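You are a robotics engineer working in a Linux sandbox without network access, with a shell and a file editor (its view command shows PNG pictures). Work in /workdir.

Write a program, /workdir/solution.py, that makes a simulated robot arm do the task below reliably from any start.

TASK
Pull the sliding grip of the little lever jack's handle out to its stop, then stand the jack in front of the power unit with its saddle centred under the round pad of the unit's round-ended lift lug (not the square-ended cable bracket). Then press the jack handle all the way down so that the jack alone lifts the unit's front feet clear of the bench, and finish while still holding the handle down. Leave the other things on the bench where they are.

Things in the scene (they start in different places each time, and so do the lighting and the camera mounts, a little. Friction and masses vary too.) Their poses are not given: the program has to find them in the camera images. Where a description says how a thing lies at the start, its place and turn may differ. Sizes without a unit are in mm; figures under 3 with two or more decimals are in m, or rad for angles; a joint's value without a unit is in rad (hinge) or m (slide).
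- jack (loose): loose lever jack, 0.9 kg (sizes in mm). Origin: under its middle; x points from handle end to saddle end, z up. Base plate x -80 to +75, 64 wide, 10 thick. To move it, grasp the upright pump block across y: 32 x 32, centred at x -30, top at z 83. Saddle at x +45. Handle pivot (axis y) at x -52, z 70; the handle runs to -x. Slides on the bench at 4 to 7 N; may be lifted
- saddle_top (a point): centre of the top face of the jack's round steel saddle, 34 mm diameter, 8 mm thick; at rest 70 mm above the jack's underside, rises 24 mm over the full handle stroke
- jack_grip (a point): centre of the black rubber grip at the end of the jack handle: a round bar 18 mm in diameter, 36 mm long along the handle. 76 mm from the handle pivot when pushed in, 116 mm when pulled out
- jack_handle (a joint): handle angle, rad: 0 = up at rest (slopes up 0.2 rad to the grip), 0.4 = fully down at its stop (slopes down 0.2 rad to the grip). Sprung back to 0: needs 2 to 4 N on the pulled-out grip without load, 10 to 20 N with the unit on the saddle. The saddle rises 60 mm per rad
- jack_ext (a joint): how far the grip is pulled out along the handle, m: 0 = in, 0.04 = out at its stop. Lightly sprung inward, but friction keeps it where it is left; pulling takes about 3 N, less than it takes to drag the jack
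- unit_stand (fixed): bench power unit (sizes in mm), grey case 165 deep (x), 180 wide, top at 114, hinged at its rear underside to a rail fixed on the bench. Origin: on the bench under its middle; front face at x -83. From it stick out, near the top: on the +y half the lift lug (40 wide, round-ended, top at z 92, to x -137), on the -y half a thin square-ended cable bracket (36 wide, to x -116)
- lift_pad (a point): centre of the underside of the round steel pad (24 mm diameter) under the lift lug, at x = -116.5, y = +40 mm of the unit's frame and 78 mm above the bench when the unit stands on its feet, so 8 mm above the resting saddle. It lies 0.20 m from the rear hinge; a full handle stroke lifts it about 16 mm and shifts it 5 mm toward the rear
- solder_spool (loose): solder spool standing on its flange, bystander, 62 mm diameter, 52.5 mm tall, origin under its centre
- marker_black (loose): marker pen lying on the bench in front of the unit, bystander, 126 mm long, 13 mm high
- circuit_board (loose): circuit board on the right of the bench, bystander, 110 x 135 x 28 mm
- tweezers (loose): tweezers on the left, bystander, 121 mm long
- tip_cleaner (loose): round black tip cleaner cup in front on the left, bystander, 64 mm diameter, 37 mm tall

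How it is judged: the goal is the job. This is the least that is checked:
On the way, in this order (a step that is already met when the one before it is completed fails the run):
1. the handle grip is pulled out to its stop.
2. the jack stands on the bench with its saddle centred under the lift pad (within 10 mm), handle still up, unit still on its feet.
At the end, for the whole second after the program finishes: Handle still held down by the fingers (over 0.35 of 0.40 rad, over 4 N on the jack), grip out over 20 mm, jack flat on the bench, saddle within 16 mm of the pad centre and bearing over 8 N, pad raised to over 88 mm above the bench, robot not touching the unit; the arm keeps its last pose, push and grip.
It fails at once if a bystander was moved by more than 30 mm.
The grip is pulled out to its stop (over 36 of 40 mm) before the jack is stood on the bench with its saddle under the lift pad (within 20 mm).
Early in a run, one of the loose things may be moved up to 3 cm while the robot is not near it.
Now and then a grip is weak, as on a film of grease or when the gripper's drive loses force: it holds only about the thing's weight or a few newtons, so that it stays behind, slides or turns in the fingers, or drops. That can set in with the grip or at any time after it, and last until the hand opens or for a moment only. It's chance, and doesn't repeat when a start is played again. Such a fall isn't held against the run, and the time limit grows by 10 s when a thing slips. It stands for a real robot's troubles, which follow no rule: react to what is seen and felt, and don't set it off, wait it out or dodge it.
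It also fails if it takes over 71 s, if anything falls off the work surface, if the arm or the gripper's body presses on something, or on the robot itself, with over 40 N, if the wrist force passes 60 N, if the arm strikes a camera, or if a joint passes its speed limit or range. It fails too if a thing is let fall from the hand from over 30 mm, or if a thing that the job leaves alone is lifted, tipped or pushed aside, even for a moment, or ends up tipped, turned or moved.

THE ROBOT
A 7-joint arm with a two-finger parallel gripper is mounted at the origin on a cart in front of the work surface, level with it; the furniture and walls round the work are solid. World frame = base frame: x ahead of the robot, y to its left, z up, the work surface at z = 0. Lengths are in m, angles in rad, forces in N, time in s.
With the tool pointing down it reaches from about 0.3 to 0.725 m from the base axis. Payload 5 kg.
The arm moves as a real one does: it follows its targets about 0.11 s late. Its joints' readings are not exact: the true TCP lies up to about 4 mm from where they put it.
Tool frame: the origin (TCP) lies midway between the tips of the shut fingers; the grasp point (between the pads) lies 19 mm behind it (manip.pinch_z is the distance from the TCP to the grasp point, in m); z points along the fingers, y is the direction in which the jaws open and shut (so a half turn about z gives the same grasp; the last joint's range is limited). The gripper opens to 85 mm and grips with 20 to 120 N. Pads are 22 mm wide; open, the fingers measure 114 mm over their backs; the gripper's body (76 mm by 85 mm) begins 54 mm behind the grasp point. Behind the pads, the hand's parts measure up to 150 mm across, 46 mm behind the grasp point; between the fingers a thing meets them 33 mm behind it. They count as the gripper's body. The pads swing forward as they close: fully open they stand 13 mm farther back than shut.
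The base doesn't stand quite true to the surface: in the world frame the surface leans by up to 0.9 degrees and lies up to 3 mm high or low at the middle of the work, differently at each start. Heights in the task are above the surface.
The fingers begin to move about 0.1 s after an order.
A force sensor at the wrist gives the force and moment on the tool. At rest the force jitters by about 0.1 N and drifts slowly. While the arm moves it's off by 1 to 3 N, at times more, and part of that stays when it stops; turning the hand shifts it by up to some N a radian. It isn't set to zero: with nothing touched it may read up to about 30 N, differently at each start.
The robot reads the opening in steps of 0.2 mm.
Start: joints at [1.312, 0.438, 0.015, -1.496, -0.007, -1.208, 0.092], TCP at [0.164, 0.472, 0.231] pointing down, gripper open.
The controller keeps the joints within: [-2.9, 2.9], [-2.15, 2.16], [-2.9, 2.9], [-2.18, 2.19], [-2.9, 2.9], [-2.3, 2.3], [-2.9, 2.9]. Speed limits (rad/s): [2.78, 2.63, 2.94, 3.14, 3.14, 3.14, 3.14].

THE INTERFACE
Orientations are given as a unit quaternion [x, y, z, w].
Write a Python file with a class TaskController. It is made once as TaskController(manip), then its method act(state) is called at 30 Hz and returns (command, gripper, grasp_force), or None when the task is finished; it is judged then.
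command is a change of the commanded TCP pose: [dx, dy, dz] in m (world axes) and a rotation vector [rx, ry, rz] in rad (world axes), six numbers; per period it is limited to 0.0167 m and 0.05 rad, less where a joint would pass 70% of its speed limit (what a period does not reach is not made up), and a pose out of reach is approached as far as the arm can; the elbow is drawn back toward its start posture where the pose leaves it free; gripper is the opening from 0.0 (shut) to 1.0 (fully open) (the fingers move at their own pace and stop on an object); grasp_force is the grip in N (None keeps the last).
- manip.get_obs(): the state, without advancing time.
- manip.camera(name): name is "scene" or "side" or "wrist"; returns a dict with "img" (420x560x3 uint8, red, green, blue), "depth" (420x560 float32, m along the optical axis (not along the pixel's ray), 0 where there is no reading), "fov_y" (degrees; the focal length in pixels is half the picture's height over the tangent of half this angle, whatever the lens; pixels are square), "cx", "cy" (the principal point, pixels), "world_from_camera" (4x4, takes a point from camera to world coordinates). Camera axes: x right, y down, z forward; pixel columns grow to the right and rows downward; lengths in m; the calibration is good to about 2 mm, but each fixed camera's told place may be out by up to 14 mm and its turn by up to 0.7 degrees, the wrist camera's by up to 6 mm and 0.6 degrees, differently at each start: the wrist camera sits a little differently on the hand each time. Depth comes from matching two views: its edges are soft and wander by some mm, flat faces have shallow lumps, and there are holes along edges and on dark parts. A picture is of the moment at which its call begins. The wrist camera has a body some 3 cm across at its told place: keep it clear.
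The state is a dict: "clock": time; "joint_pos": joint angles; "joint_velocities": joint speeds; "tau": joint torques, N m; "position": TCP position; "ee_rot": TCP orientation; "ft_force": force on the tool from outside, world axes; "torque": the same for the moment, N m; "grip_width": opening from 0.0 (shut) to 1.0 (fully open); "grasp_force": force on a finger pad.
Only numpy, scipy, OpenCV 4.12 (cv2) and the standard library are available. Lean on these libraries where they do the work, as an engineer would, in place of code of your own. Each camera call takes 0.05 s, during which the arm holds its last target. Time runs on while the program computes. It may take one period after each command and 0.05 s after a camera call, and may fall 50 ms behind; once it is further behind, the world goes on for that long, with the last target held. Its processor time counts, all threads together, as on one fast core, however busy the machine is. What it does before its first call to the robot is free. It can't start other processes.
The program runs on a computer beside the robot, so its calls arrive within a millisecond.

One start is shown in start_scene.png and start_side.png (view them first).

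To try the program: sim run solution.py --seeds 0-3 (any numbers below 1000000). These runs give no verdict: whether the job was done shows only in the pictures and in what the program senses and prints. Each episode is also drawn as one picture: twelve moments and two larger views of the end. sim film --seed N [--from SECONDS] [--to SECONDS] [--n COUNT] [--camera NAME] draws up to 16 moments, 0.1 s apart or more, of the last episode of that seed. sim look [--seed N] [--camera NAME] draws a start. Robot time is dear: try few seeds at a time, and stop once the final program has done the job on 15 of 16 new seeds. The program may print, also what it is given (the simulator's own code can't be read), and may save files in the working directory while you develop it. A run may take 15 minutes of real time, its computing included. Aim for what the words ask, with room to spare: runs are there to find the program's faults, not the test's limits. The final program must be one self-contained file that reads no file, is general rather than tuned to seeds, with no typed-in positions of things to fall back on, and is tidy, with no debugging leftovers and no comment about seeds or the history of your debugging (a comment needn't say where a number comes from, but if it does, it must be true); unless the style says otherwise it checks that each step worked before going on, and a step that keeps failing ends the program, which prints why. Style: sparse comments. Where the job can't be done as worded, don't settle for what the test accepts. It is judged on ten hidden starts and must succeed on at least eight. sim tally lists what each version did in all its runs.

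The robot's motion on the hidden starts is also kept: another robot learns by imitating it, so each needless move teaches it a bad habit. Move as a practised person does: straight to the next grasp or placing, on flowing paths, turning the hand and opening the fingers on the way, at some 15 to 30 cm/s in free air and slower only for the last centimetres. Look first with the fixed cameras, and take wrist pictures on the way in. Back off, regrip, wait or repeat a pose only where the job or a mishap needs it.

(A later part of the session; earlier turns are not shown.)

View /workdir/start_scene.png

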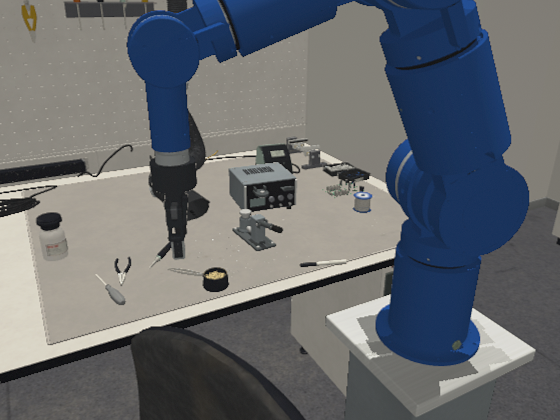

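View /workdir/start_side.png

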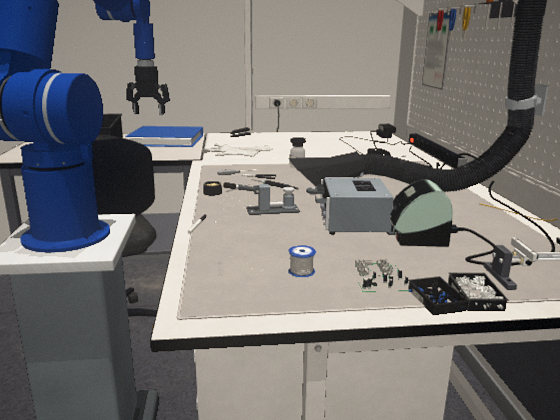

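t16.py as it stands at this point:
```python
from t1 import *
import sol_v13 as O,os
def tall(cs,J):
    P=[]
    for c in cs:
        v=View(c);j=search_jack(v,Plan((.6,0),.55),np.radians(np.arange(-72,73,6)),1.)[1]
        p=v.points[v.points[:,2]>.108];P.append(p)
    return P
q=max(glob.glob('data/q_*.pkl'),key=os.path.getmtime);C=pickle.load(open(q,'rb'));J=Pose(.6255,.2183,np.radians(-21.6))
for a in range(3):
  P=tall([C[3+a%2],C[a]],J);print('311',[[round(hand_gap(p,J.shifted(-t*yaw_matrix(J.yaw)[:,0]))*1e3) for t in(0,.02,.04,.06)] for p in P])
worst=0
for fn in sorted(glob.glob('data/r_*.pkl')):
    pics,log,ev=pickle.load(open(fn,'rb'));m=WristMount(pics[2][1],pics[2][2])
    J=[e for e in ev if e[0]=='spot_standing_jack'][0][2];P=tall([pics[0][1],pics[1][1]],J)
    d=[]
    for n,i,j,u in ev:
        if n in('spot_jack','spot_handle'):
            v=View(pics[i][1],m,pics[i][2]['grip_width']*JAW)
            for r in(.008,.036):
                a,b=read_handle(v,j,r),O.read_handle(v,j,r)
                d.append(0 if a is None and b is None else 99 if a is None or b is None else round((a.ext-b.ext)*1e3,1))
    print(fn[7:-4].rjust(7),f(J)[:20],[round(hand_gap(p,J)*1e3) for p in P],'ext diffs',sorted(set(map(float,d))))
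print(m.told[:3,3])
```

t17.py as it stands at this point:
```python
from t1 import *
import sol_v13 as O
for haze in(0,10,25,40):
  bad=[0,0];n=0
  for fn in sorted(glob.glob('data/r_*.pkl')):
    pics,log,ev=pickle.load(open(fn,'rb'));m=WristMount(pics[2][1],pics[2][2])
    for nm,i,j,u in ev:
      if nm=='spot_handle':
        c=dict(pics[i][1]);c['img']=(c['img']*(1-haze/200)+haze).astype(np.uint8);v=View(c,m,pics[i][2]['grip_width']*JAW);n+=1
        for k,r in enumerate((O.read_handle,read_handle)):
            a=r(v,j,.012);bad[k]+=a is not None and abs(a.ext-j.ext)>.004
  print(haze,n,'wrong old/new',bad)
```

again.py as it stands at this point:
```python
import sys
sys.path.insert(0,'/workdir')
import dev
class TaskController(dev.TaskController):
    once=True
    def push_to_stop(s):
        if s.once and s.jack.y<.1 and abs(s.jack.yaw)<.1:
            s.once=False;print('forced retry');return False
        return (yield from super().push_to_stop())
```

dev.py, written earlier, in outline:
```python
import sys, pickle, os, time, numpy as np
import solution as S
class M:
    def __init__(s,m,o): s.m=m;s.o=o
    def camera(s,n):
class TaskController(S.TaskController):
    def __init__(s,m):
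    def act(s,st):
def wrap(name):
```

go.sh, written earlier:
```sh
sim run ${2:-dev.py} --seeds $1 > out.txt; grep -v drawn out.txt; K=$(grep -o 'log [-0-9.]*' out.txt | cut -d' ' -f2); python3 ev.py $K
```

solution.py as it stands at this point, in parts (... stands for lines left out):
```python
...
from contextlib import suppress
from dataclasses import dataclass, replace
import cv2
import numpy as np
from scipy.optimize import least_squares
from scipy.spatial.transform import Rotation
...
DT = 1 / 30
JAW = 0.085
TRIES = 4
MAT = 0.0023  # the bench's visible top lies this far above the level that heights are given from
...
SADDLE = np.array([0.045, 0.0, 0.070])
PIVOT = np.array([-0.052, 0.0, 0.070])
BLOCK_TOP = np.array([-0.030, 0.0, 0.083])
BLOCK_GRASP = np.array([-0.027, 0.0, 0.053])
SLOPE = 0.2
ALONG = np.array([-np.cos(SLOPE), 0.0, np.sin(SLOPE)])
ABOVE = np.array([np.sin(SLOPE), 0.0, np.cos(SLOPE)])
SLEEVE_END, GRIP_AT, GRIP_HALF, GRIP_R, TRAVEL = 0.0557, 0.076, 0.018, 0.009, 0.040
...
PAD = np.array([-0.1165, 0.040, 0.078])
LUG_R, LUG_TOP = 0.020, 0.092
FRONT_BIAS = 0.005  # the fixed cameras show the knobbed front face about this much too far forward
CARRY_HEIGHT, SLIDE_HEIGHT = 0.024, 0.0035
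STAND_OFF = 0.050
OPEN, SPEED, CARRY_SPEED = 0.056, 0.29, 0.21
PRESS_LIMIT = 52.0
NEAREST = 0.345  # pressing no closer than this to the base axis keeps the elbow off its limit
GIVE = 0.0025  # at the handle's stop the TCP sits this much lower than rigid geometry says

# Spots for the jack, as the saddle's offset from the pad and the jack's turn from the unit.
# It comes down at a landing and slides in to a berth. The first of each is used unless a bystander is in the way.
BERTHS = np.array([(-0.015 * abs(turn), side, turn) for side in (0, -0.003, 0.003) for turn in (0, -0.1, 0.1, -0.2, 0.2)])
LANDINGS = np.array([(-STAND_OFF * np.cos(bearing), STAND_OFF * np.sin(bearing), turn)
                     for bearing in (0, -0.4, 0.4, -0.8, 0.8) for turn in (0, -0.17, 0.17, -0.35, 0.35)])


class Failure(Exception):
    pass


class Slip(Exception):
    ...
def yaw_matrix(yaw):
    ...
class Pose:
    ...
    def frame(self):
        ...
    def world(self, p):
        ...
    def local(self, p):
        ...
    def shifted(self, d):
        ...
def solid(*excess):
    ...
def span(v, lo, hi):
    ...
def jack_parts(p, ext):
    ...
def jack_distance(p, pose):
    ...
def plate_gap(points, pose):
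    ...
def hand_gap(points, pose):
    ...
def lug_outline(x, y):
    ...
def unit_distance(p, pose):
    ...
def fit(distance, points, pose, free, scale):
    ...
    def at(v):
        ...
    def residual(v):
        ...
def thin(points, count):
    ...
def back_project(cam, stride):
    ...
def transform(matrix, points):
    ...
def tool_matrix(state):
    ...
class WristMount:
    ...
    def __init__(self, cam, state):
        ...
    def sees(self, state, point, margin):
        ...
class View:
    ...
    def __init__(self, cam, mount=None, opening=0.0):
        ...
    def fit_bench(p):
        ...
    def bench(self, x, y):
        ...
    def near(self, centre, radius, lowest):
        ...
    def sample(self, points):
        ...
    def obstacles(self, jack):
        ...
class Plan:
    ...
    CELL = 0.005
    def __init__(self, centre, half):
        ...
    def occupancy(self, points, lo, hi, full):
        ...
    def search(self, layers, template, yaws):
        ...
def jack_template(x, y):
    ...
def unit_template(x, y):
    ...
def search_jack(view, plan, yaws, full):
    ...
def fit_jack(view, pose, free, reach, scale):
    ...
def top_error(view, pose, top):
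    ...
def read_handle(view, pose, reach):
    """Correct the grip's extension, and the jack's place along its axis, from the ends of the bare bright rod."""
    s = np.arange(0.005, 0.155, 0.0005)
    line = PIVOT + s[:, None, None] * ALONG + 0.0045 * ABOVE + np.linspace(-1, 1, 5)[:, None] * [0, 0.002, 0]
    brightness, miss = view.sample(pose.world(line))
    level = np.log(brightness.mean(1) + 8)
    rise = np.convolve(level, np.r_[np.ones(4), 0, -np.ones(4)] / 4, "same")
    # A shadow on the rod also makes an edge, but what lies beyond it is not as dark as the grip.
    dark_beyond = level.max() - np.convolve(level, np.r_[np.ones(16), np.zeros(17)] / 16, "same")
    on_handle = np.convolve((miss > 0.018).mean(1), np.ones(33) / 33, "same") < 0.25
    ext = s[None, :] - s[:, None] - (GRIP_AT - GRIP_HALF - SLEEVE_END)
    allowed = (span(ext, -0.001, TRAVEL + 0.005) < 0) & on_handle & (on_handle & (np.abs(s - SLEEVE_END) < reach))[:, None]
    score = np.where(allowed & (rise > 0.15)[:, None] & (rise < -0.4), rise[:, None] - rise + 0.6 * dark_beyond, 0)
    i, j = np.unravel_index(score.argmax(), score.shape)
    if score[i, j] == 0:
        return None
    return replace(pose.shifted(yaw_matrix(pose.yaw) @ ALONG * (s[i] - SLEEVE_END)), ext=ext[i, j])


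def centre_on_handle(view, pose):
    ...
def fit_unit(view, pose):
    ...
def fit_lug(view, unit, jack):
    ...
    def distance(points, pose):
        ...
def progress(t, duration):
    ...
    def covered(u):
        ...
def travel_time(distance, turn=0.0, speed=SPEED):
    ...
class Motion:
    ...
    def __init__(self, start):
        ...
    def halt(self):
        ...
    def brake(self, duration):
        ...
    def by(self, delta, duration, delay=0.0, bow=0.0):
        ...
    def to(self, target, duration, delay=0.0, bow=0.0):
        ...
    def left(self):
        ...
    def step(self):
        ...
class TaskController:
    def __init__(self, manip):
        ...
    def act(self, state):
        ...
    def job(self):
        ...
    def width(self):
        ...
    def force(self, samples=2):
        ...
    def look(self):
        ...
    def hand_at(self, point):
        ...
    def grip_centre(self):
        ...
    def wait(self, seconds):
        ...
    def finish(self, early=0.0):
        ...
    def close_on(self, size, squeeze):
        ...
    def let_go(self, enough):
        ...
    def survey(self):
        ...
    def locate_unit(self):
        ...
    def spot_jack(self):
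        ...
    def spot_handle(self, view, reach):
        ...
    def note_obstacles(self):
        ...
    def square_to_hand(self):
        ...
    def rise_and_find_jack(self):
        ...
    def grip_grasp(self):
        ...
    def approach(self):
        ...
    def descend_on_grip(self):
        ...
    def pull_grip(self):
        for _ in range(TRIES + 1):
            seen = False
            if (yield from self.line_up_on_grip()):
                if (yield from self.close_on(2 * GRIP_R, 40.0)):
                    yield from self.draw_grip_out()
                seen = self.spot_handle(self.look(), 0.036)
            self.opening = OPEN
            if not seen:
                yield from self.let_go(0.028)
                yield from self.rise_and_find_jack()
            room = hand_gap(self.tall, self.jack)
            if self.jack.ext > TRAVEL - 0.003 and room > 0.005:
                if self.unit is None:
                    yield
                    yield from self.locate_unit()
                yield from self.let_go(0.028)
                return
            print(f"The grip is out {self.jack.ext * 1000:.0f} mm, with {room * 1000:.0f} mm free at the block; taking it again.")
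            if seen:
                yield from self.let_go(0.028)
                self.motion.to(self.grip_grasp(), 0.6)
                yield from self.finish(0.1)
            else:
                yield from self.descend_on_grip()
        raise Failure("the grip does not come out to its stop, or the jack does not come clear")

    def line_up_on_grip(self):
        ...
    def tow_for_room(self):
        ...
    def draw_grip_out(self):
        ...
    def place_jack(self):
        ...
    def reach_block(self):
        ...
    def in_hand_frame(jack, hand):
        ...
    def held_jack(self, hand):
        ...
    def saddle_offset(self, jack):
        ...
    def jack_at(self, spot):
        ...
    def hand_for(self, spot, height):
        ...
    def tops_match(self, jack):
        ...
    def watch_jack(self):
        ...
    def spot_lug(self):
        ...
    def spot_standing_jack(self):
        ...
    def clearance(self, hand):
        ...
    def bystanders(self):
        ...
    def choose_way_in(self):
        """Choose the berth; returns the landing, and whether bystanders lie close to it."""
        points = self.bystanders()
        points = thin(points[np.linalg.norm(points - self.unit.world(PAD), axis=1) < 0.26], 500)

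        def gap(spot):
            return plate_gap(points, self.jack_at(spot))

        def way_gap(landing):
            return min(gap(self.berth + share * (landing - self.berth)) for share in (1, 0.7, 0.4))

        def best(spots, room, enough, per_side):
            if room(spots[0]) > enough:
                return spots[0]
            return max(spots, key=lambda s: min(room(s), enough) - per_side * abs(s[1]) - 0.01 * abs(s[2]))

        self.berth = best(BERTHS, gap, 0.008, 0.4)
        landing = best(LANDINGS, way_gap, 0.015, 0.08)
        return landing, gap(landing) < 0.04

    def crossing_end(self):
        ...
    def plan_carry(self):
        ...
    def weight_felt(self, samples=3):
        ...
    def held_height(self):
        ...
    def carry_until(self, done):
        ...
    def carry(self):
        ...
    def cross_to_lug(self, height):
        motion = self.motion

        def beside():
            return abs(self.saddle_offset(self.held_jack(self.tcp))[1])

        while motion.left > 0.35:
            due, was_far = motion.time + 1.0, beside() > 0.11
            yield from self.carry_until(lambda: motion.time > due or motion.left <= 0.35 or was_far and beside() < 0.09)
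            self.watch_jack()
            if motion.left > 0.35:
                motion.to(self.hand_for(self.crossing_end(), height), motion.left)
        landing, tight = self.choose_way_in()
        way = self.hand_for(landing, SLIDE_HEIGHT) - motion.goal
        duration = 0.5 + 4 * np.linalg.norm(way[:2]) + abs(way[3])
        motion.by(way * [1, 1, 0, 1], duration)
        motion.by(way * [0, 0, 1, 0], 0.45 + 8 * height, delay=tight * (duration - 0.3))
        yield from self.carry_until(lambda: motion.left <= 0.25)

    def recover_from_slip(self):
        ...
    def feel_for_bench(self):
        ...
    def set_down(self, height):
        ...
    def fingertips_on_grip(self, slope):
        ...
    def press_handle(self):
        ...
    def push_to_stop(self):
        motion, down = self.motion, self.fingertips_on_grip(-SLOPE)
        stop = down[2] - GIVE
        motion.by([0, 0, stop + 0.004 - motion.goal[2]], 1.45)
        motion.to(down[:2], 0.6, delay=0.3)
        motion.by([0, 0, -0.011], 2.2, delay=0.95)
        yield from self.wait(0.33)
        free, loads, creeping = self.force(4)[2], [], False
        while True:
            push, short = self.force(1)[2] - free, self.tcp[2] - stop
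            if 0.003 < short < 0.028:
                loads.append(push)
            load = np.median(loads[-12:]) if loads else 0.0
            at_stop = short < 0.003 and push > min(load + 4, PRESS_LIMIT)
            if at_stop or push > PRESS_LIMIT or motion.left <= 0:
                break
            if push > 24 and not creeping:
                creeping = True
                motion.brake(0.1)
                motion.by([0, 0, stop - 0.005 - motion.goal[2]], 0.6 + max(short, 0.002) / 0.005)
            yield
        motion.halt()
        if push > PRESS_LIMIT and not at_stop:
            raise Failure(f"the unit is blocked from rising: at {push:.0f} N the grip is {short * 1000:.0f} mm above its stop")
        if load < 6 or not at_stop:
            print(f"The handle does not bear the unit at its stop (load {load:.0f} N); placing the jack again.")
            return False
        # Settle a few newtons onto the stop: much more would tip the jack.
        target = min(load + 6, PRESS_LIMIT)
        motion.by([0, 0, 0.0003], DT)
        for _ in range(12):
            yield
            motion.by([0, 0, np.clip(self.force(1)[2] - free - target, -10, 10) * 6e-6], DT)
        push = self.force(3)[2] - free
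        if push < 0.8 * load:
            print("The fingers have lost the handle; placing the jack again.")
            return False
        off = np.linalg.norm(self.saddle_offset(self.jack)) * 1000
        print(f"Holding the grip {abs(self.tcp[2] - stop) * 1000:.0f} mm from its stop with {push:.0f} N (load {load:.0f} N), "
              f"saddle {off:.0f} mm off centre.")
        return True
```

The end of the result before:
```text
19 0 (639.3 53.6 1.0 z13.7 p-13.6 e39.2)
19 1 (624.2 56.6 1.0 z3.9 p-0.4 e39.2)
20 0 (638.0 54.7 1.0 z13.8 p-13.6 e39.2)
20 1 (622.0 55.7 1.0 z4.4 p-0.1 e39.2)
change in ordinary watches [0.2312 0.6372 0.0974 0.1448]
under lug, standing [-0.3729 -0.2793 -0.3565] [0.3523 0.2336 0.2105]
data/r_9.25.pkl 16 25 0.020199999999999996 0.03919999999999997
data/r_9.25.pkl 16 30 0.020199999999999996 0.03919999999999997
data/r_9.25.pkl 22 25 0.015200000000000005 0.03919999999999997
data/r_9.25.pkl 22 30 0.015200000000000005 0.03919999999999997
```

```bash
cd /workdir && python3 - <<'E'
s=open('solution.py').read()
def rep(a,b):
    global s
    assert s.count(a)==1,a; s=s.replace(a,b)
rep("(rise < -0.4)","(rise < -0.3)")
rep('''                creeping = True
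                motion.brake(0.1)
''','''                creeping = True
                motion.halt()
''')
open('solution.py','w').write(s)
E
python3 t16.py | grep -o 'ext diffs.*' | sort | uniq -c; python3 t17.py; sim run again.py --seeds 311 | grep -v drawn | sed -n '1,2p;13,$p'; sim run solution.py --seeds 315 | grep -v drawn
```

```text
      3 ext diffs [0.0, 0.5]
      1 ext diffs [0.0, 2.0]
     16 ext diffs [0.0]
0 63 wrong old/new [np.int64(0), np.int64(0)]
10 63 wrong old/new [np.int64(1), np.int64(0)]
25 63 wrong old/new [np.int64(2), np.int64(0)]
40 63 wrong old/new [np.int64(0), np.int64(0)]
seed 311: ran (23.87 s, 0.26 s of it while the program computed)
  peaks (forces smoothed over 0.04 s; joint_speed as a share of its limit): {'wrist_N': 25.91, 'joint_speed': 0.28}
    11.28 #13 watch_jack None J(527.8 25.4 -2.6 z3.7 p-0.3 e40.7) pad[615.6  20.9] off[-43.3   0.7] True
    11.66 #14 watch_jack None J(552.2 24.2 -2.5 z4.5 p-0.2 e40.7) pad[616.1  20.6] off[-19.2   0.9] True
    12.57 #15 spot_standin True J(569.5 22.7 -2.4 z0.0 p0.0 e40.7) pad[616.4  20.4] off[-2.   0.3] True
    13.56 #16 spot_handle True J(569.4 22.9 -2.3 z0.0 p0.0 e40.2) pad[616.4  20.4] off[-2.1  0.6] True
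    forced retry
    15.74 #17 spot_jack True J(570.2 23.7 -2.0 z0.0 p0.0 e39.2) pad[616.4  20.4] off[-1.4  1.7] True
    16.99 #18 spot_standin True J(569.5 22.9 -2.0 z0.0 p0.0 e39.2) pad[616.7  20.3] off[-2.2  1. ] True
    17.81 #19 watch_jack None J(570.7 24.6 -2.0 z3.9 p-0.1 e39.2) pad[616.6  20.3] off[-1.2  2.7] True
    18.06 #20 watch_jack None J(570.5 24.6 -1.9 z4.7 p-0.3 e39.2) pad[616.5  20.3] off[-1.5  2.7] True
    19.04 #21 spot_standin True J(569.9 21.5 -2.4 z0.0 p0.0 e39.2) pad[616.5  20.3] off[-1.6 -0.8] True
    19.99 #22 spot_handle True J(569.9 22.1 -2.5 z0.0 p0.0 e40.2) pad[616.5  20.3] off[-1.7 -0.3] True
    Holding the grip 0 mm from its stop with 25 N (load 17 N), saddle 2 mm off centre.
    log -0.34 end 22.48 
1 run
seed 315: ran (17.75 s, 0.27 s of it while the program computed)
  peaks (forces smoothed over 0.04 s; joint_speed as a share of its limit): {'wrist_N': 53.5, 'joint_speed': 0.3}
  printed:
    The jack no longer hangs from the fingers; taking it again.
    Giving up: the unit is blocked from rising: at 52 N the grip is 20 mm above its stop.
1 run
```

```bash
cd /workdir && sim run dev.py --seeds 315,310 > out.txt; grep -v drawn out.txt | cut -c1-110
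```

```text
seed 315: ran (16.31 s, 0.29 s of it while the program computed)
  peaks (forces smoothed over 0.04 s; joint_speed as a share of its limit): {'wrist_N': 53.87, 'joint_speed': 
  printed:
    0.00 #2 survey None J(547.1 253.1 27.6 z0.0 p0.0 e0.0)
    2.71 #3 spot_jack True J(550.7 264.1 26.7 z0.0 p0.0 e7.2)
    3.59 #4 spot_jack True J(575.1 271.6 26.8 z0.0 p0.0 e7.7)
    4.51 #5 spot_handle True J(574.5 271.4 26.8 z0.0 p0.0 e6.7)
    6.06 #6 spot_handle True J(571.8 270.1 26.8 z0.0 p0.0 e40.2)
    7.24 #9 spot_standin True J(571.9 269.4 26.7 z0.0 p0.0 e40.2) pad[675.8  41.7] off[-107.6  232.2] False
    8.06 #10 watch_jack None J(573.2 271.5 26.8 z24.9 p0.0 e40.2) pad[675.8  41.7] off[-106.8  234.6] False
    8.91 #11 watch_jack None J(575.5 140.3 3.7 z25.5 p-0.1 e40.2) pad[675.8  41.7] off[-73.   89.8] False
    9.19 #12 watch_jack None J(575.4 92.4 -5.0 z24.6 p-0.1 e40.2) pad[675.8  41.7] off[-63.3  35.8] False
    10.07 #13 watch_jack None J(591.7 58.3 -10.5 z5.3 p-0.6 e40.2) pad[679.5  43.8] off[-44.7  -1.7] True
    10.46 #14 watch_jack None J(616.2 54.7 -10.5 z4.8 p-0.3 e40.2) pad[680.2  43.5] off[-20.3  -0.6] True
    11.54 #15 spot_standin True J(635.9 51.7 -10.4 z0.0 p0.0 e40.2) pad[680.7  43.3] off[-0.6  0.2] True
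    12.53 #16 spot_handle True J(634.8 52.0 -10.4 z0.0 p0.0 e41.2) pad[680.7  43.3] off[-1.7  0.3] True
    Giving up: the unit is blocked from rising: at 52 N the grip is 19 mm above its stop.
    log 7.42 end 14.91 
seed 310: ran (15.81 s, 0.28 s of it while the program computed)
  peaks (forces smoothed over 0.04 s; joint_speed as a share of its limit): {'wrist_N': 22.83, 'joint_speed': 
  printed:
    0.00 #2 survey None J(517.2 169.2 2.8 z0.0 p0.0 e0.0)
    2.69 #3 spot_jack True J(529.9 174.8 1.4 z0.0 p0.0 e9.7)
    3.58 #4 spot_jack True J(538.7 189.7 0.9 z0.0 p0.0 e9.7)
    4.49 #5 spot_handle True J(537.6 189.7 0.9 z0.0 p0.0 e9.7)
    6.01 #6 spot_handle True J(534.5 191.8 1.0 z0.0 p0.0 e40.2)
    7.19 #9 spot_standin True J(534.2 189.2 0.3 z0.0 p0.0 e40.2) pad[654.3  69.4] off[-109.6   89.6] False
    8.01 #10 watch_jack None J(535.0 192.0 0.9 z23.2 p0.1 e40.2) pad[654.3  69.4] off[-109.8   93. ] False
    8.36 #11 watch_jack None J(544.9 160.3 -6.8 z28.8 p0.0 e40.2) pad[654.3  69.4] off[-88.7  60.3] False
    9.21 #12 watch_jack None J(568.4 99.9 -18.7 z4.5 p0.3 e40.2) pad[650.9  70.9] off[-42.1   1. ] True
    9.62 #13 watch_jack None J(592.1 91.5 -18.8 z4.4 p0.2 e40.2) pad[651.4  70.3] off[-17.8   1. ] True
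    10.68 #14 spot_standin True J(608.4 85.1 -18.6 z0.0 p0.0 e40.2) pad[651.8  69.9] off[-1.   0.5] True
    11.66 #15 spot_handle True J(607.5 85.9 -18.7 z0.0 p0.0 e41.2) pad[651.8  69.9] off[-2.1  1. ] True
    Holding the grip 1 mm from its stop with 23 N (load 14 N), saddle 2 mm off centre.
    log -2.35 end 14.41 
2 run
```

```bash
cd /workdir && python3 - <<'E'
import pickle,glob,numpy as np
np.set_printoptions(precision=1,suppress=True,linewidth=220)
for fn in sorted(glob.glob('data/r_*.pkl')):
    pics,log,ev=pickle.load(open(fn,'rb'))
    t=np.array([l[0]['clock'] for l in log]);F=np.array([l[0]['ft_force'][2] for l in log]);z=np.array([l[0]['position'][2] for l in log])
    st=[pics[e[1]][2]['clock'] for e in ev if e[0]=='spot_standing_jack'];W=[pics[e[1]][2]['clock'] for e in ev if e[0]=='watch_jack']
    t0=max(s for s in st if s<W[0]);i=np.searchsorted(t,t0);e=F[i-3:i+1].mean()
    k=(t>W[0]-.15)&(t<W[-1]);w=e-(F[1:]+F[:-1])[k[1:]]/2
    print(fn[7:-4].rjust(7),f'median {np.median(w):.1f} min {w.min():.1f} at +{t[k][w.argmin()]-W[0]:.2f} of {W[-1]-W[0]:.1f}')
E
```

```text
  -0.34 median 0.6 min -19.9 at +8.52 of 9.2
 -11.55 median 8.8 min 7.5 at +0.08 of 2.5
 -13.66 median 9.4 min 8.4 at +2.63 of 3.5
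 -15.20 median 8.6 min 6.7 at +0.18 of 3.0
 -17.74 median 8.9 min -15.6 at +3.80 of 4.3
  -2.35 median 8.9 min 7.5 at +0.08 of 1.6
  -2.42 median 8.5 min 7.2 at +0.80 of 1.7
  -2.96 median 9.0 min 7.3 at +0.15 of 2.3
  -3.51 median 9.0 min 7.7 at +0.15 of 3.4
  -3.75 median 8.8 min 6.6 at +0.15 of 2.2
  -4.57 median 8.5 min 6.5 at +0.15 of 2.9
  -4.62 median 8.8 min 7.3 at +1.22 of 2.1
  -6.26 median 8.7 min 7.2 at +1.78 of 2.6
   0.37 median 8.8 min 6.8 at +0.12 of 3.9
   1.11 median 8.9 min 7.5 at +0.08 of 4.2
   1.57 median 9.2 min 8.1 at +0.00 of 2.5
  10.66 median 9.0 min 7.5 at +0.08 of 3.3
  20.67 median 9.1 min 7.7 at +1.32 of 2.2
   4.93 median 8.2 min 7.1 at +0.08 of 2.1
   6.62 median 9.2 min 7.9 at +2.12 of 3.0
   6.84 median 8.7 min 7.6 at +0.08 of 2.9
   7.42 median 9.1 min 7.5 at +1.58 of 2.4
   9.25 median 9.1 min 7.7 at +1.82 of 2.7
```

```bash
cd /workdir && python3 -m pyflakes solution.py 2>&1 | head; awk 'length>128{print FNR": "length}' solution.py; sim run solution.py --seeds 400-407 | grep -v -e printed -e drawn
```

```text
696: 130
seed 400: ran (16.15 s, 0.27 s of it while the program computed)
  peaks (forces smoothed over 0.04 s; joint_speed as a share of its limit): {'wrist_N': 21.18, 'joint_speed': 0.27}
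    Holding the grip 0 mm from its stop with 21 N (load 13 N), saddle 2 mm off centre.
seed 401: ran (17.42 s, 0.29 s of it while the program computed)
  peaks (forces smoothed over 0.04 s; joint_speed as a share of its limit): {'wrist_N': 24.79, 'joint_speed': 0.31}
    Holding the grip 2 mm from its stop with 24 N (load 16 N), saddle 3 mm off centre.
seed 402: ran (15.54 s, 0.29 s of it while the program computed)
  peaks (forces smoothed over 0.04 s; joint_speed as a share of its limit): {'wrist_N': 25.75, 'joint_speed': 0.3}
    The jack no longer hangs from the fingers; taking it again.
    Giving up: the wrist camera does not show the jack.
seed 403: ran (15.98 s, 0.3 s of it while the program computed)
  peaks (forces smoothed over 0.04 s; joint_speed as a share of its limit): {'wrist_N': 28.21, 'joint_speed': 0.28}
    Holding the grip 2 mm from its stop with 28 N (load 20 N), saddle 2 mm off centre.
seed 404: ran (17.86 s, 0.24 s of it while the program computed)
  peaks (forces smoothed over 0.04 s; joint_speed as a share of its limit): {'wrist_N': 41.52, 'joint_speed': 0.29}
    The jack has moved in the fingers; taking it again.
    Holding the grip 1 mm from its stop with 29 N (load 26 N), saddle 2 mm off centre.
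seed 405: ran (16.26 s, 0.28 s of it while the program computed)
  peaks (forces smoothed over 0.04 s; joint_speed as a share of its limit): {'wrist_N': 22.8, 'joint_speed': 0.29}
    Holding the grip 1 mm from its stop with 22 N (load 14 N), saddle 1 mm off centre.
seed 406: ran (17.37 s, 0.27 s of it while the program computed)
  peaks (forces smoothed over 0.04 s; joint_speed as a share of its limit): {'wrist_N': 27.77, 'joint_speed': 0.28}
    Holding the grip 0 mm from its stop with 28 N (load 18 N), saddle 2 mm off centre.
seed 407: ran (16.39 s, 0.26 s of it while the program computed)
  peaks (forces smoothed over 0.04 s; joint_speed as a share of its limit): {'wrist_N': 30.21, 'joint_speed': 0.28}
    Holding the grip 1 mm from its stop with 29 N (load 22 N), saddle 1 mm off centre.
8 run
```

```bash
cd /workdir && cp pics/film_*_402.png pics/c.png; sim film --seed 402 --from 8.5 --to 13 --n 16 --camera wrist; sim tally | tail -1
```

View /workdir/pics/c.png

```text
picture: /workdir/pics/part_10_402.png
version 16, solution.py as it stands: 9 runs, on seeds 315,400-407; peak wrist force 54 N, highest fall 1 mm, largest shift of a thing to be left alone 2 mm
```

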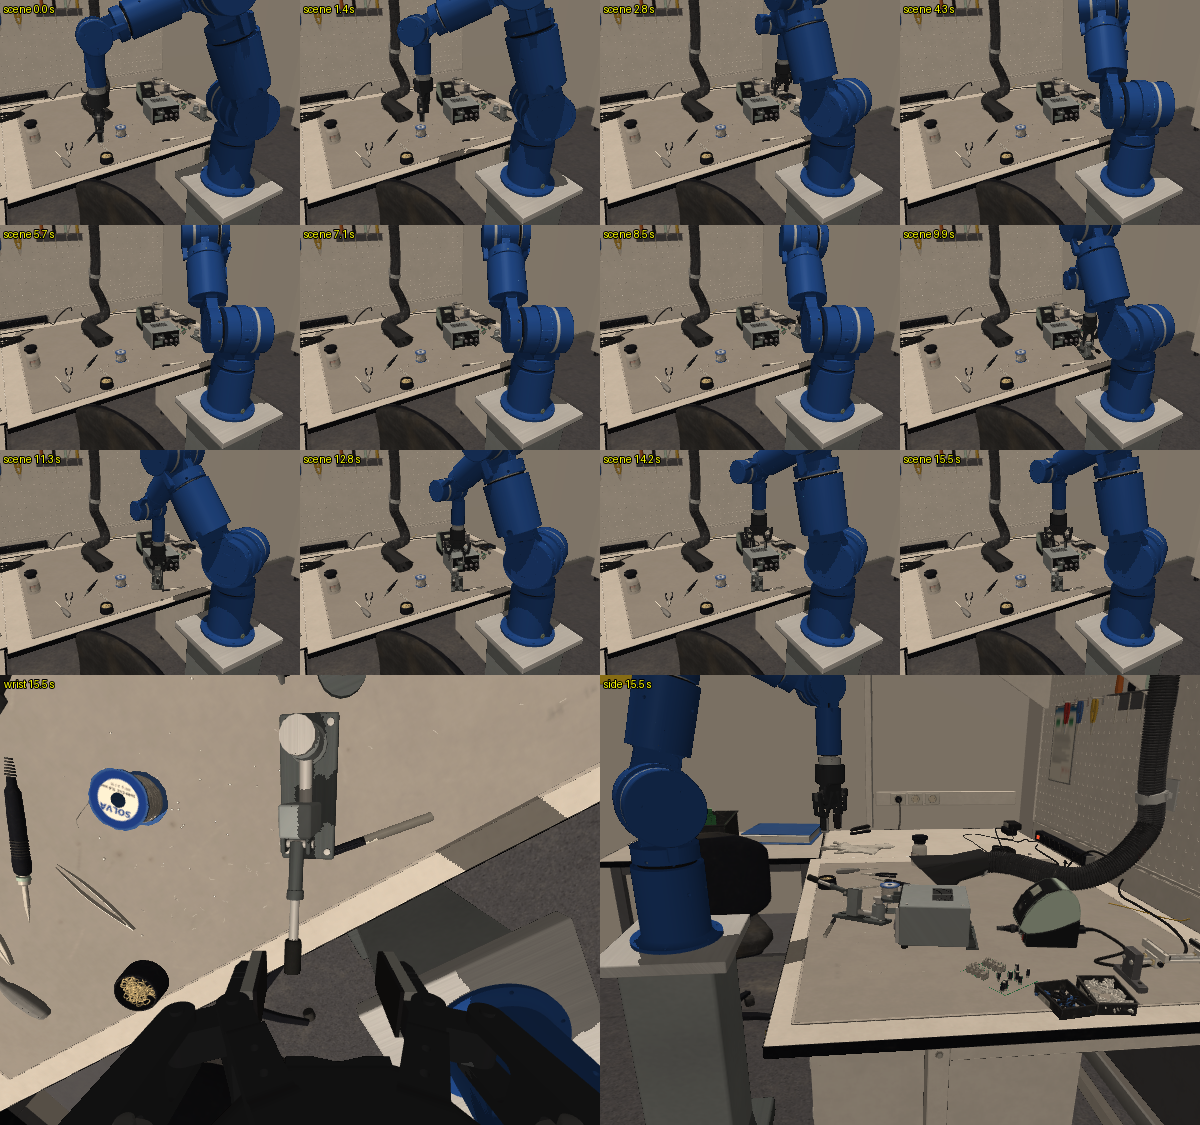

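View /workdir/pics/part_10_402.png

```bash
cd /workdir && cat > dev3.py <<'E'
import sys,pickle
sys.path.insert(0,'/workdir')
import dev,numpy as np
class TaskController(dev.TaskController):
    def choose_way_in(s):
        r=super().choose_way_in();print('   way',round(s.state['clock'],2),s.berth.round(3),r[0].round(3),r[1],len(s.obstacles))
        pickle.dump((s.obstacles,s.unit),open('/workdir/data/obst.pkl','wb'));return r
E
sh go.sh 402 dev3.py | cut -c1-130
```

View /workdir/pics/b.png

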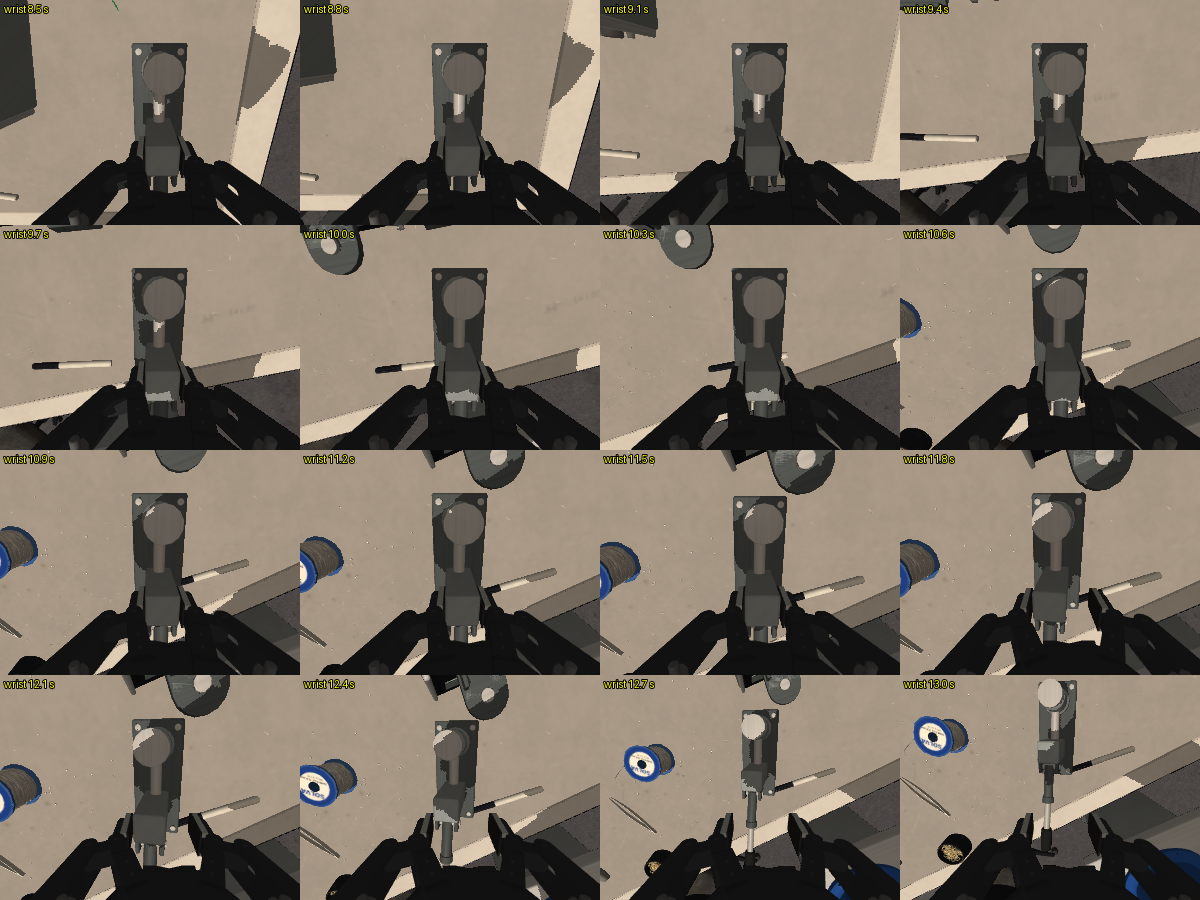

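```text
seed 402: ran (15.89 s, 0.28 s of it while the program computed)
  peaks (forces smoothed over 0.04 s; joint_speed as a share of its limit): {'wrist_N': 51.46, 'joint_speed': 0.64}
  printed:
    0.00 #2 survey None J(549.4 -290.1 -1.6 z0.0 p0.0 e0.0)
    3.09 #3 spot_jack True J(563.7 -310.5 -0.6 z0.0 p0.0 e4.7)
    3.94 #4 spot_jack True J(561.7 -310.7 -0.8 z0.0 p0.0 e5.2)
    4.66 #5 spot_handle True J(560.1 -310.7 -0.8 z0.0 p0.0 e4.7)
    6.24 #6 spot_handle True J(557.0 -312.2 -0.8 z0.0 p0.0 e41.2)
    7.42 #9 spot_standin True J(557.1 -311.2 -0.9 z0.0 p0.0 e41.2) pad[534.5  -6.7] off[ 119.5 -288.9] False
       way 7.78 [-0.  0.  0.] [-0.035 -0.036  0.   ] True 931
    8.24 #10 watch_jack None J(559.7 -308.6 -0.6 z22.3 p0.1 e41.2) pad[534.5  -6.7] off[ 121.7 -285.6] False
    9.32 #11 watch_jack None J(413.3 -195.3 -3.8 z26.1 p0.6 e41.2) pad[534.5  -6.7] off[ -41.1 -201.9] False
       way 9.32 [-0.  0.  0.] [-0.035 -0.036  0.   ] True 2016
    9.94 #12 watch_jack None J(416.8 -77.2 -7.8 z25.1 p0.6 e41.2) pad[532.5  -4.7] off[-55.6 -89.7] True
       way 9.94 [-0.  0.  0.] [-0.035  0.036 -0.35 ] True 2305
    10.12 #13 watch_jack None J(421.0 -48.8 -8.9 z25.5 p0.6 e41.2) pad[533.1  -3.5] off[-56.8 -63.2] True
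       way 10.12 [-0.  0.  0.] [-0.035 -0.036  0.   ] True 2517
    The jack no longer hangs from the fingers; taking it again.
    12.07 #14 spot_standin False J(447.1 -26.7 -9.3 z8.6 p0.6 e41.2) pad[533.1  -3.5] off[-34.9 -37.2] True
    13.26 #15 spot_jack False J(447.1 -26.7 -9.3 z8.6 p0.6 e41.2) pad[533.1  -3.5] off[-34.9 -37.2] True
    14.44 #16 spot_jack False J(447.1 -26.7 -9.3 z8.6 p0.6 e41.2) pad[533.1  -3.5] off[-34.9 -37.2] True
    Giving up: the wrist camera does not show the jack.
    log 6.46 end 14.44 
1 run
6.46 lift -0.9 maxF before press 56.8 at 11.7 final [-0.2  0.7  0.2] vmax 0.44 lane gap 22
```

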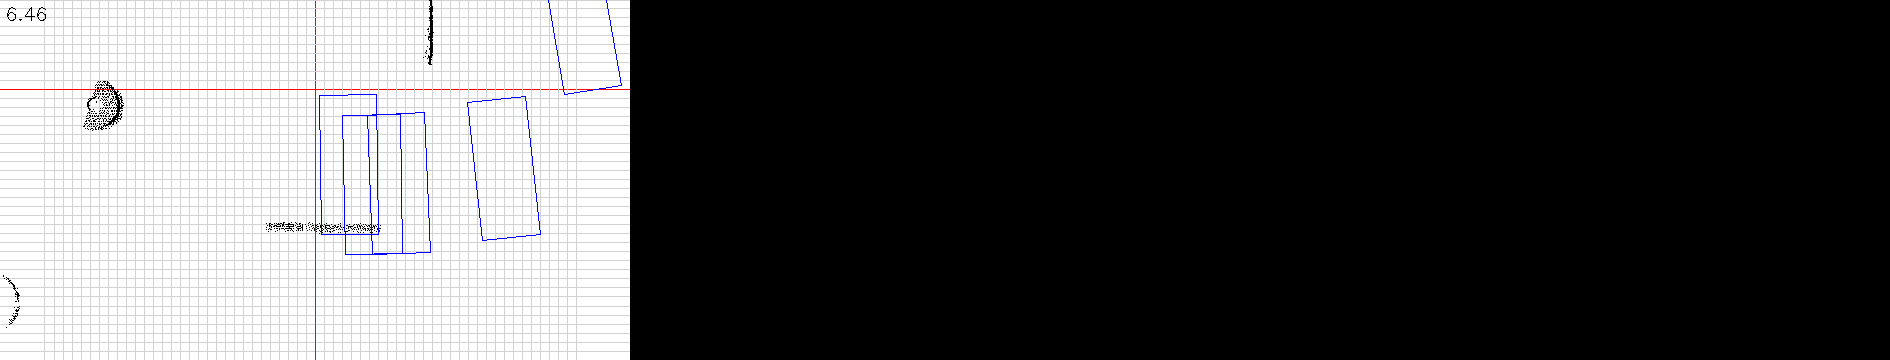

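```bash
cd /workdir && cat > t19.py <<'E'
from t1 import *
Q=[];R=[]
for fn in sorted(glob.glob('data/r_*.pkl')):
    pics,log,ev=pickle.load(open(fn,'rb'));m=WristMount(pics[2][1],pics[2][2]);U=ev[-1][3]
    for n,i,j,u in ev:
        if n in('watch_jack','spot_standing_jack'):
            v=View(pics[i][1],m,.031);h=np.ascontiguousarray(v.grid[...,2]);k=v.valid&(np.abs(cv2.Laplacian(cv2.medianBlur(h,3),-1))<.004)
            k=cv2.erode(k.astype(np.uint8),np.ones((3,3)))>0;p=v.grid[k];p=p[(jack_distance(p,j)>.012)&(p[:,2]>.009)];q=U.local(p)
            Q.append(q[(q[:,0]>-.15)&(q[:,0]<-.06)&(abs(q[:,1])<.13)])
Q=np.concatenate(Q);print(len(Q))
low=Q[Q[:,2]<.045];mid=Q[(Q[:,2]>.045)&(Q[:,2]<.078)];hi=Q[(Q[:,2]>.078)&(Q[:,2]<.1)]
cv2.imwrite('pics/a.png',np.vstack([viz.scat(-q[:,1],q[:,0],(-.13,.13),(-.15,-.06),4000) for q in(low,mid,hi)]))
E
python3 t19.py; sim look --seed 402 --camera scene
```

View /workdir/pics/a.png

```text
317685
picture: /workdir/pics/look_5.png
```

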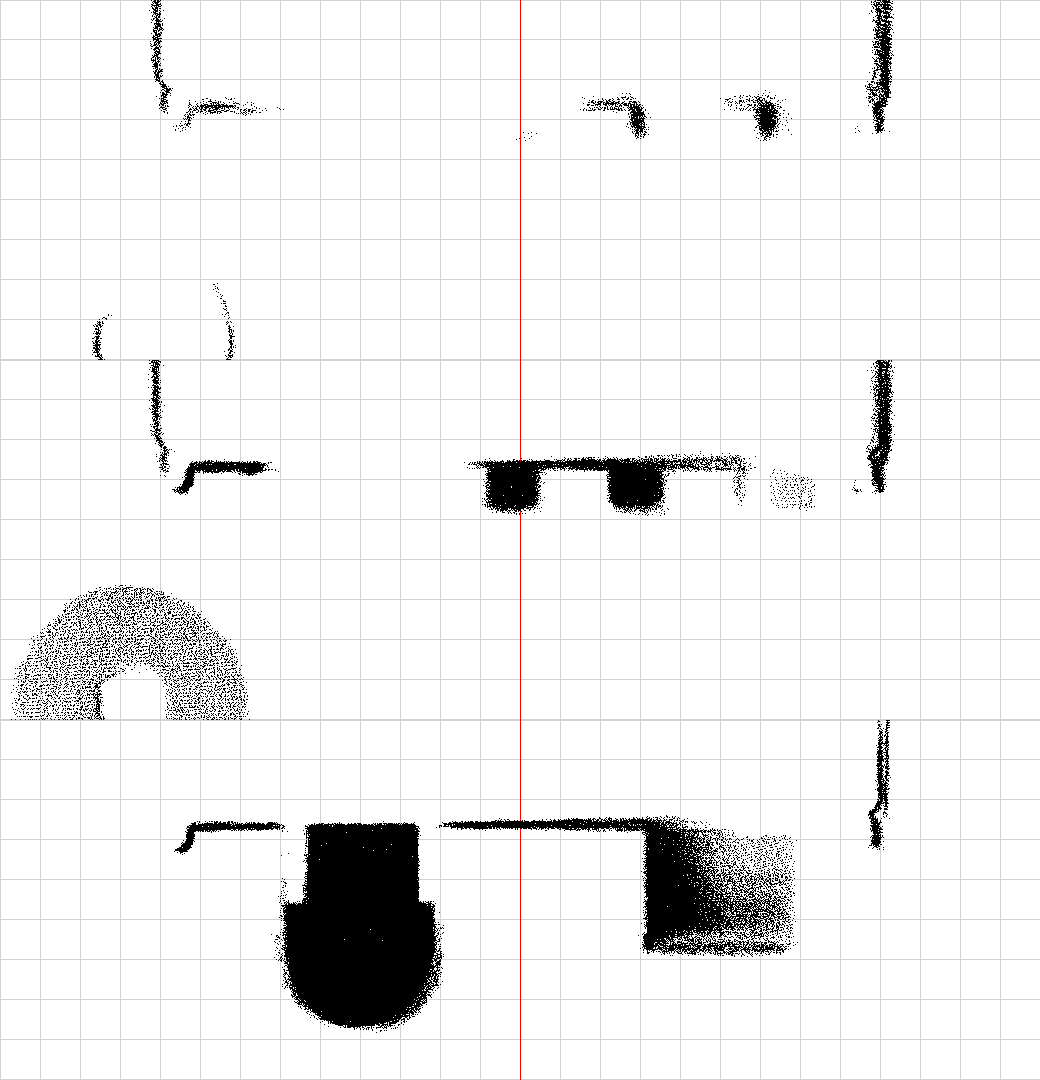

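```bash
cd /workdir && cp solution.py sol_v16.py && python3 - <<'E'
s=open('solution.py').read()
def rep(a,b):
    global s
    assert s.count(a)==1,a; s=s.replace(a,b)
rep('''                     for bearing in (0, -0.4, 0.4, -0.8, 0.8) for turn in (0, -0.17, 0.17, -0.35, 0.35)])
''','''                     for bearing in (0, -0.4, 0.4, -0.8, 0.8, -1.05, -1.3) for turn in (0, -0.17, 0.17, -0.35, 0.35)
                     if bearing > -1 or turn == 0])
''')
rep('''"""Choose the berth; returns the landing, and whether bystanders lie close to it."""''','''"""Choose the berth; returns the landing, and the gap to the bystanders on the way from it to the berth."""''')
rep("return landing, gap(landing) < 0.04","return landing, way_gap(landing)")
rep('''        landing, tight = self.choose_way_in()
        way = self.hand_for(landing, SLIDE_HEIGHT) - motion.goal
        duration = 0.5 + 4 * np.linalg.norm(way[:2]) + abs(way[3])
        motion.by(way * [1, 1, 0, 1], duration)
        motion.by(way * [0, 0, 1, 0], 0.45 + 8 * height, delay=tight * (duration - 0.3))
''','''        landing, gap = self.choose_way_in()
        if gap < -0.003:
            raise Failure("bystanders leave the jack no way in under the lug")
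        way = self.hand_for(landing, SLIDE_HEIGHT) - motion.goal
        axis = np.r_[yaw_matrix(self.unit.yaw)[:, 0], 0]
        inward = (way @ axis) * axis
        across = way * [1, 1, 0, 1] - inward
        # Line up before closing in, so that the raised saddle passes the lug.
        duration, lead = 0.5 + 4 * np.linalg.norm(way[:2]) + abs(way[3]), 8 * np.linalg.norm(across[:2])
        motion.by(across, duration)
        motion.by(inward, duration, delay=lead)
        motion.by(way * [0, 0, 1, 0], 0.45 + 8 * height, delay=(gap < 0.04) * (lead + duration - 0.3))
''')
rep('''raise Failure(f"the unit is blocked from rising: at {push:.0f} N the grip is {short * 1000:.0f} mm above its stop")''','''raise Failure(f"the unit is blocked from rising: at {push:.0f} N the grip is {short * 1000:.0f} mm above its stop")''')
rep('''print(f"The grip is out {self.jack.ext * 1000:.0f} mm, with {room * 1000:.0f} mm free at the block; taking it again.")''','''print(f"The grip is out {self.jack.ext * 1000:.0f} mm, with {room * 1000:.0f} mm free at the block; trying again.")''')
open('solution.py','w').write(s)
E
cat > t20.py <<'E'
from t1 import *
for fn in sorted(glob.glob('data/r_*.pkl')):
    pics,log,ev=pickle.load(open(fn,'rb'));m=WristMount(pics[2][1],pics[2][2]);T=TaskController(None);out=[]
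    for n,i,j,u in ev:
        if n in('spot_jack','watch_jack'):
            T.view=View(pics[i][1],m,pics[i][2]['grip_width']*JAW);T.jack=j;T.note_obstacles()
            if u and n=='watch_jack':
                T.unit=u
                if np.linalg.norm(T.saddle_offset(j))<.05: break
                l,g=T.choose_way_in();out=[(T.berth*[1e3,1e3,1]).round(1),(l*[1e3,1e3,1]).round(2),round(g*1e3)]
    print(fn[7:-4].rjust(7),*out)
print('lowest knob points',end=' ')
exec(open('t19.py').read().split('Q=np.conc')[0]);Q=np.concatenate(Q);k=(Q[:,0]<-.089)&(Q[:,0]>-.105)&(Q[:,1]<.02)&(Q[:,1]>-.08);print(np.percentile(Q[k,2],[0,.1,1]))
E
python3 t20.py
```

```text
  -0.34 [-0.  0.  0.] [-50.   0.   0.] 25
 -11.55 [-0.  0.  0.] [-50.   0.   0.] 1000
 -13.66 [-0.  0.  0.] [-50.   0.   0.] 130
 -15.20 [-0.  0.  0.] [-50.   0.   0.] 49
 -17.74 [-0.  0.  0.] [-50.   0.   0.] 148
  -2.35 [-0.  0.  0.] [-50.   0.   0.] 71
  -2.42 [-0.  0.  0.] [-50.   0.   0.] 119
  -2.96 [-0.  0.  0.] [-50.   0.   0.] 69
  -3.51 [-3.  -3.   0.2] [-24.88 -43.37   0.  ] 15
  -3.75 [-0.  0.  0.] [-50.   0.   0.] 106
  -4.57 [-0.  0.  0.] [-50.   0.   0.] 36
  -4.62 [-0.  0.  0.] [-50.   0.   0.] 1000
  -6.26 [-0.  0.  0.] [-50.   0.   0.] 68
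   0.37 [-0.  0.  0.] [-50.   0.   0.] 40
   1.11 [-0.  0.  0.] [-50.   0.   0.] 17
   1.57 [-0.  0.  0.] [-50.   0.   0.] 20
  10.66 [-0.  0.  0.] [-50.   0.   0.] 117
  20.67 [-0.  0.  0.] [-50.   0.   0.] 47
   4.93 [-0.  0.  0.] [-50.   0.   0.] 86
   6.46 [-0.  0.  0.] [-13.37 -48.18   0.  ] 9
   6.62 [-0.  0.  0.] [-50.   0.   0.] 37
   6.84 [-0.  0.  0.] [-50.   0.   0.] 87
   7.42 [-0.  0.  0.] [-50.   0.   0.] 61
   9.25 [-0.  0.  0.] [-50.   0.   0.] 1000
lowest knob points [0.0288 0.0305 0.0318]
```

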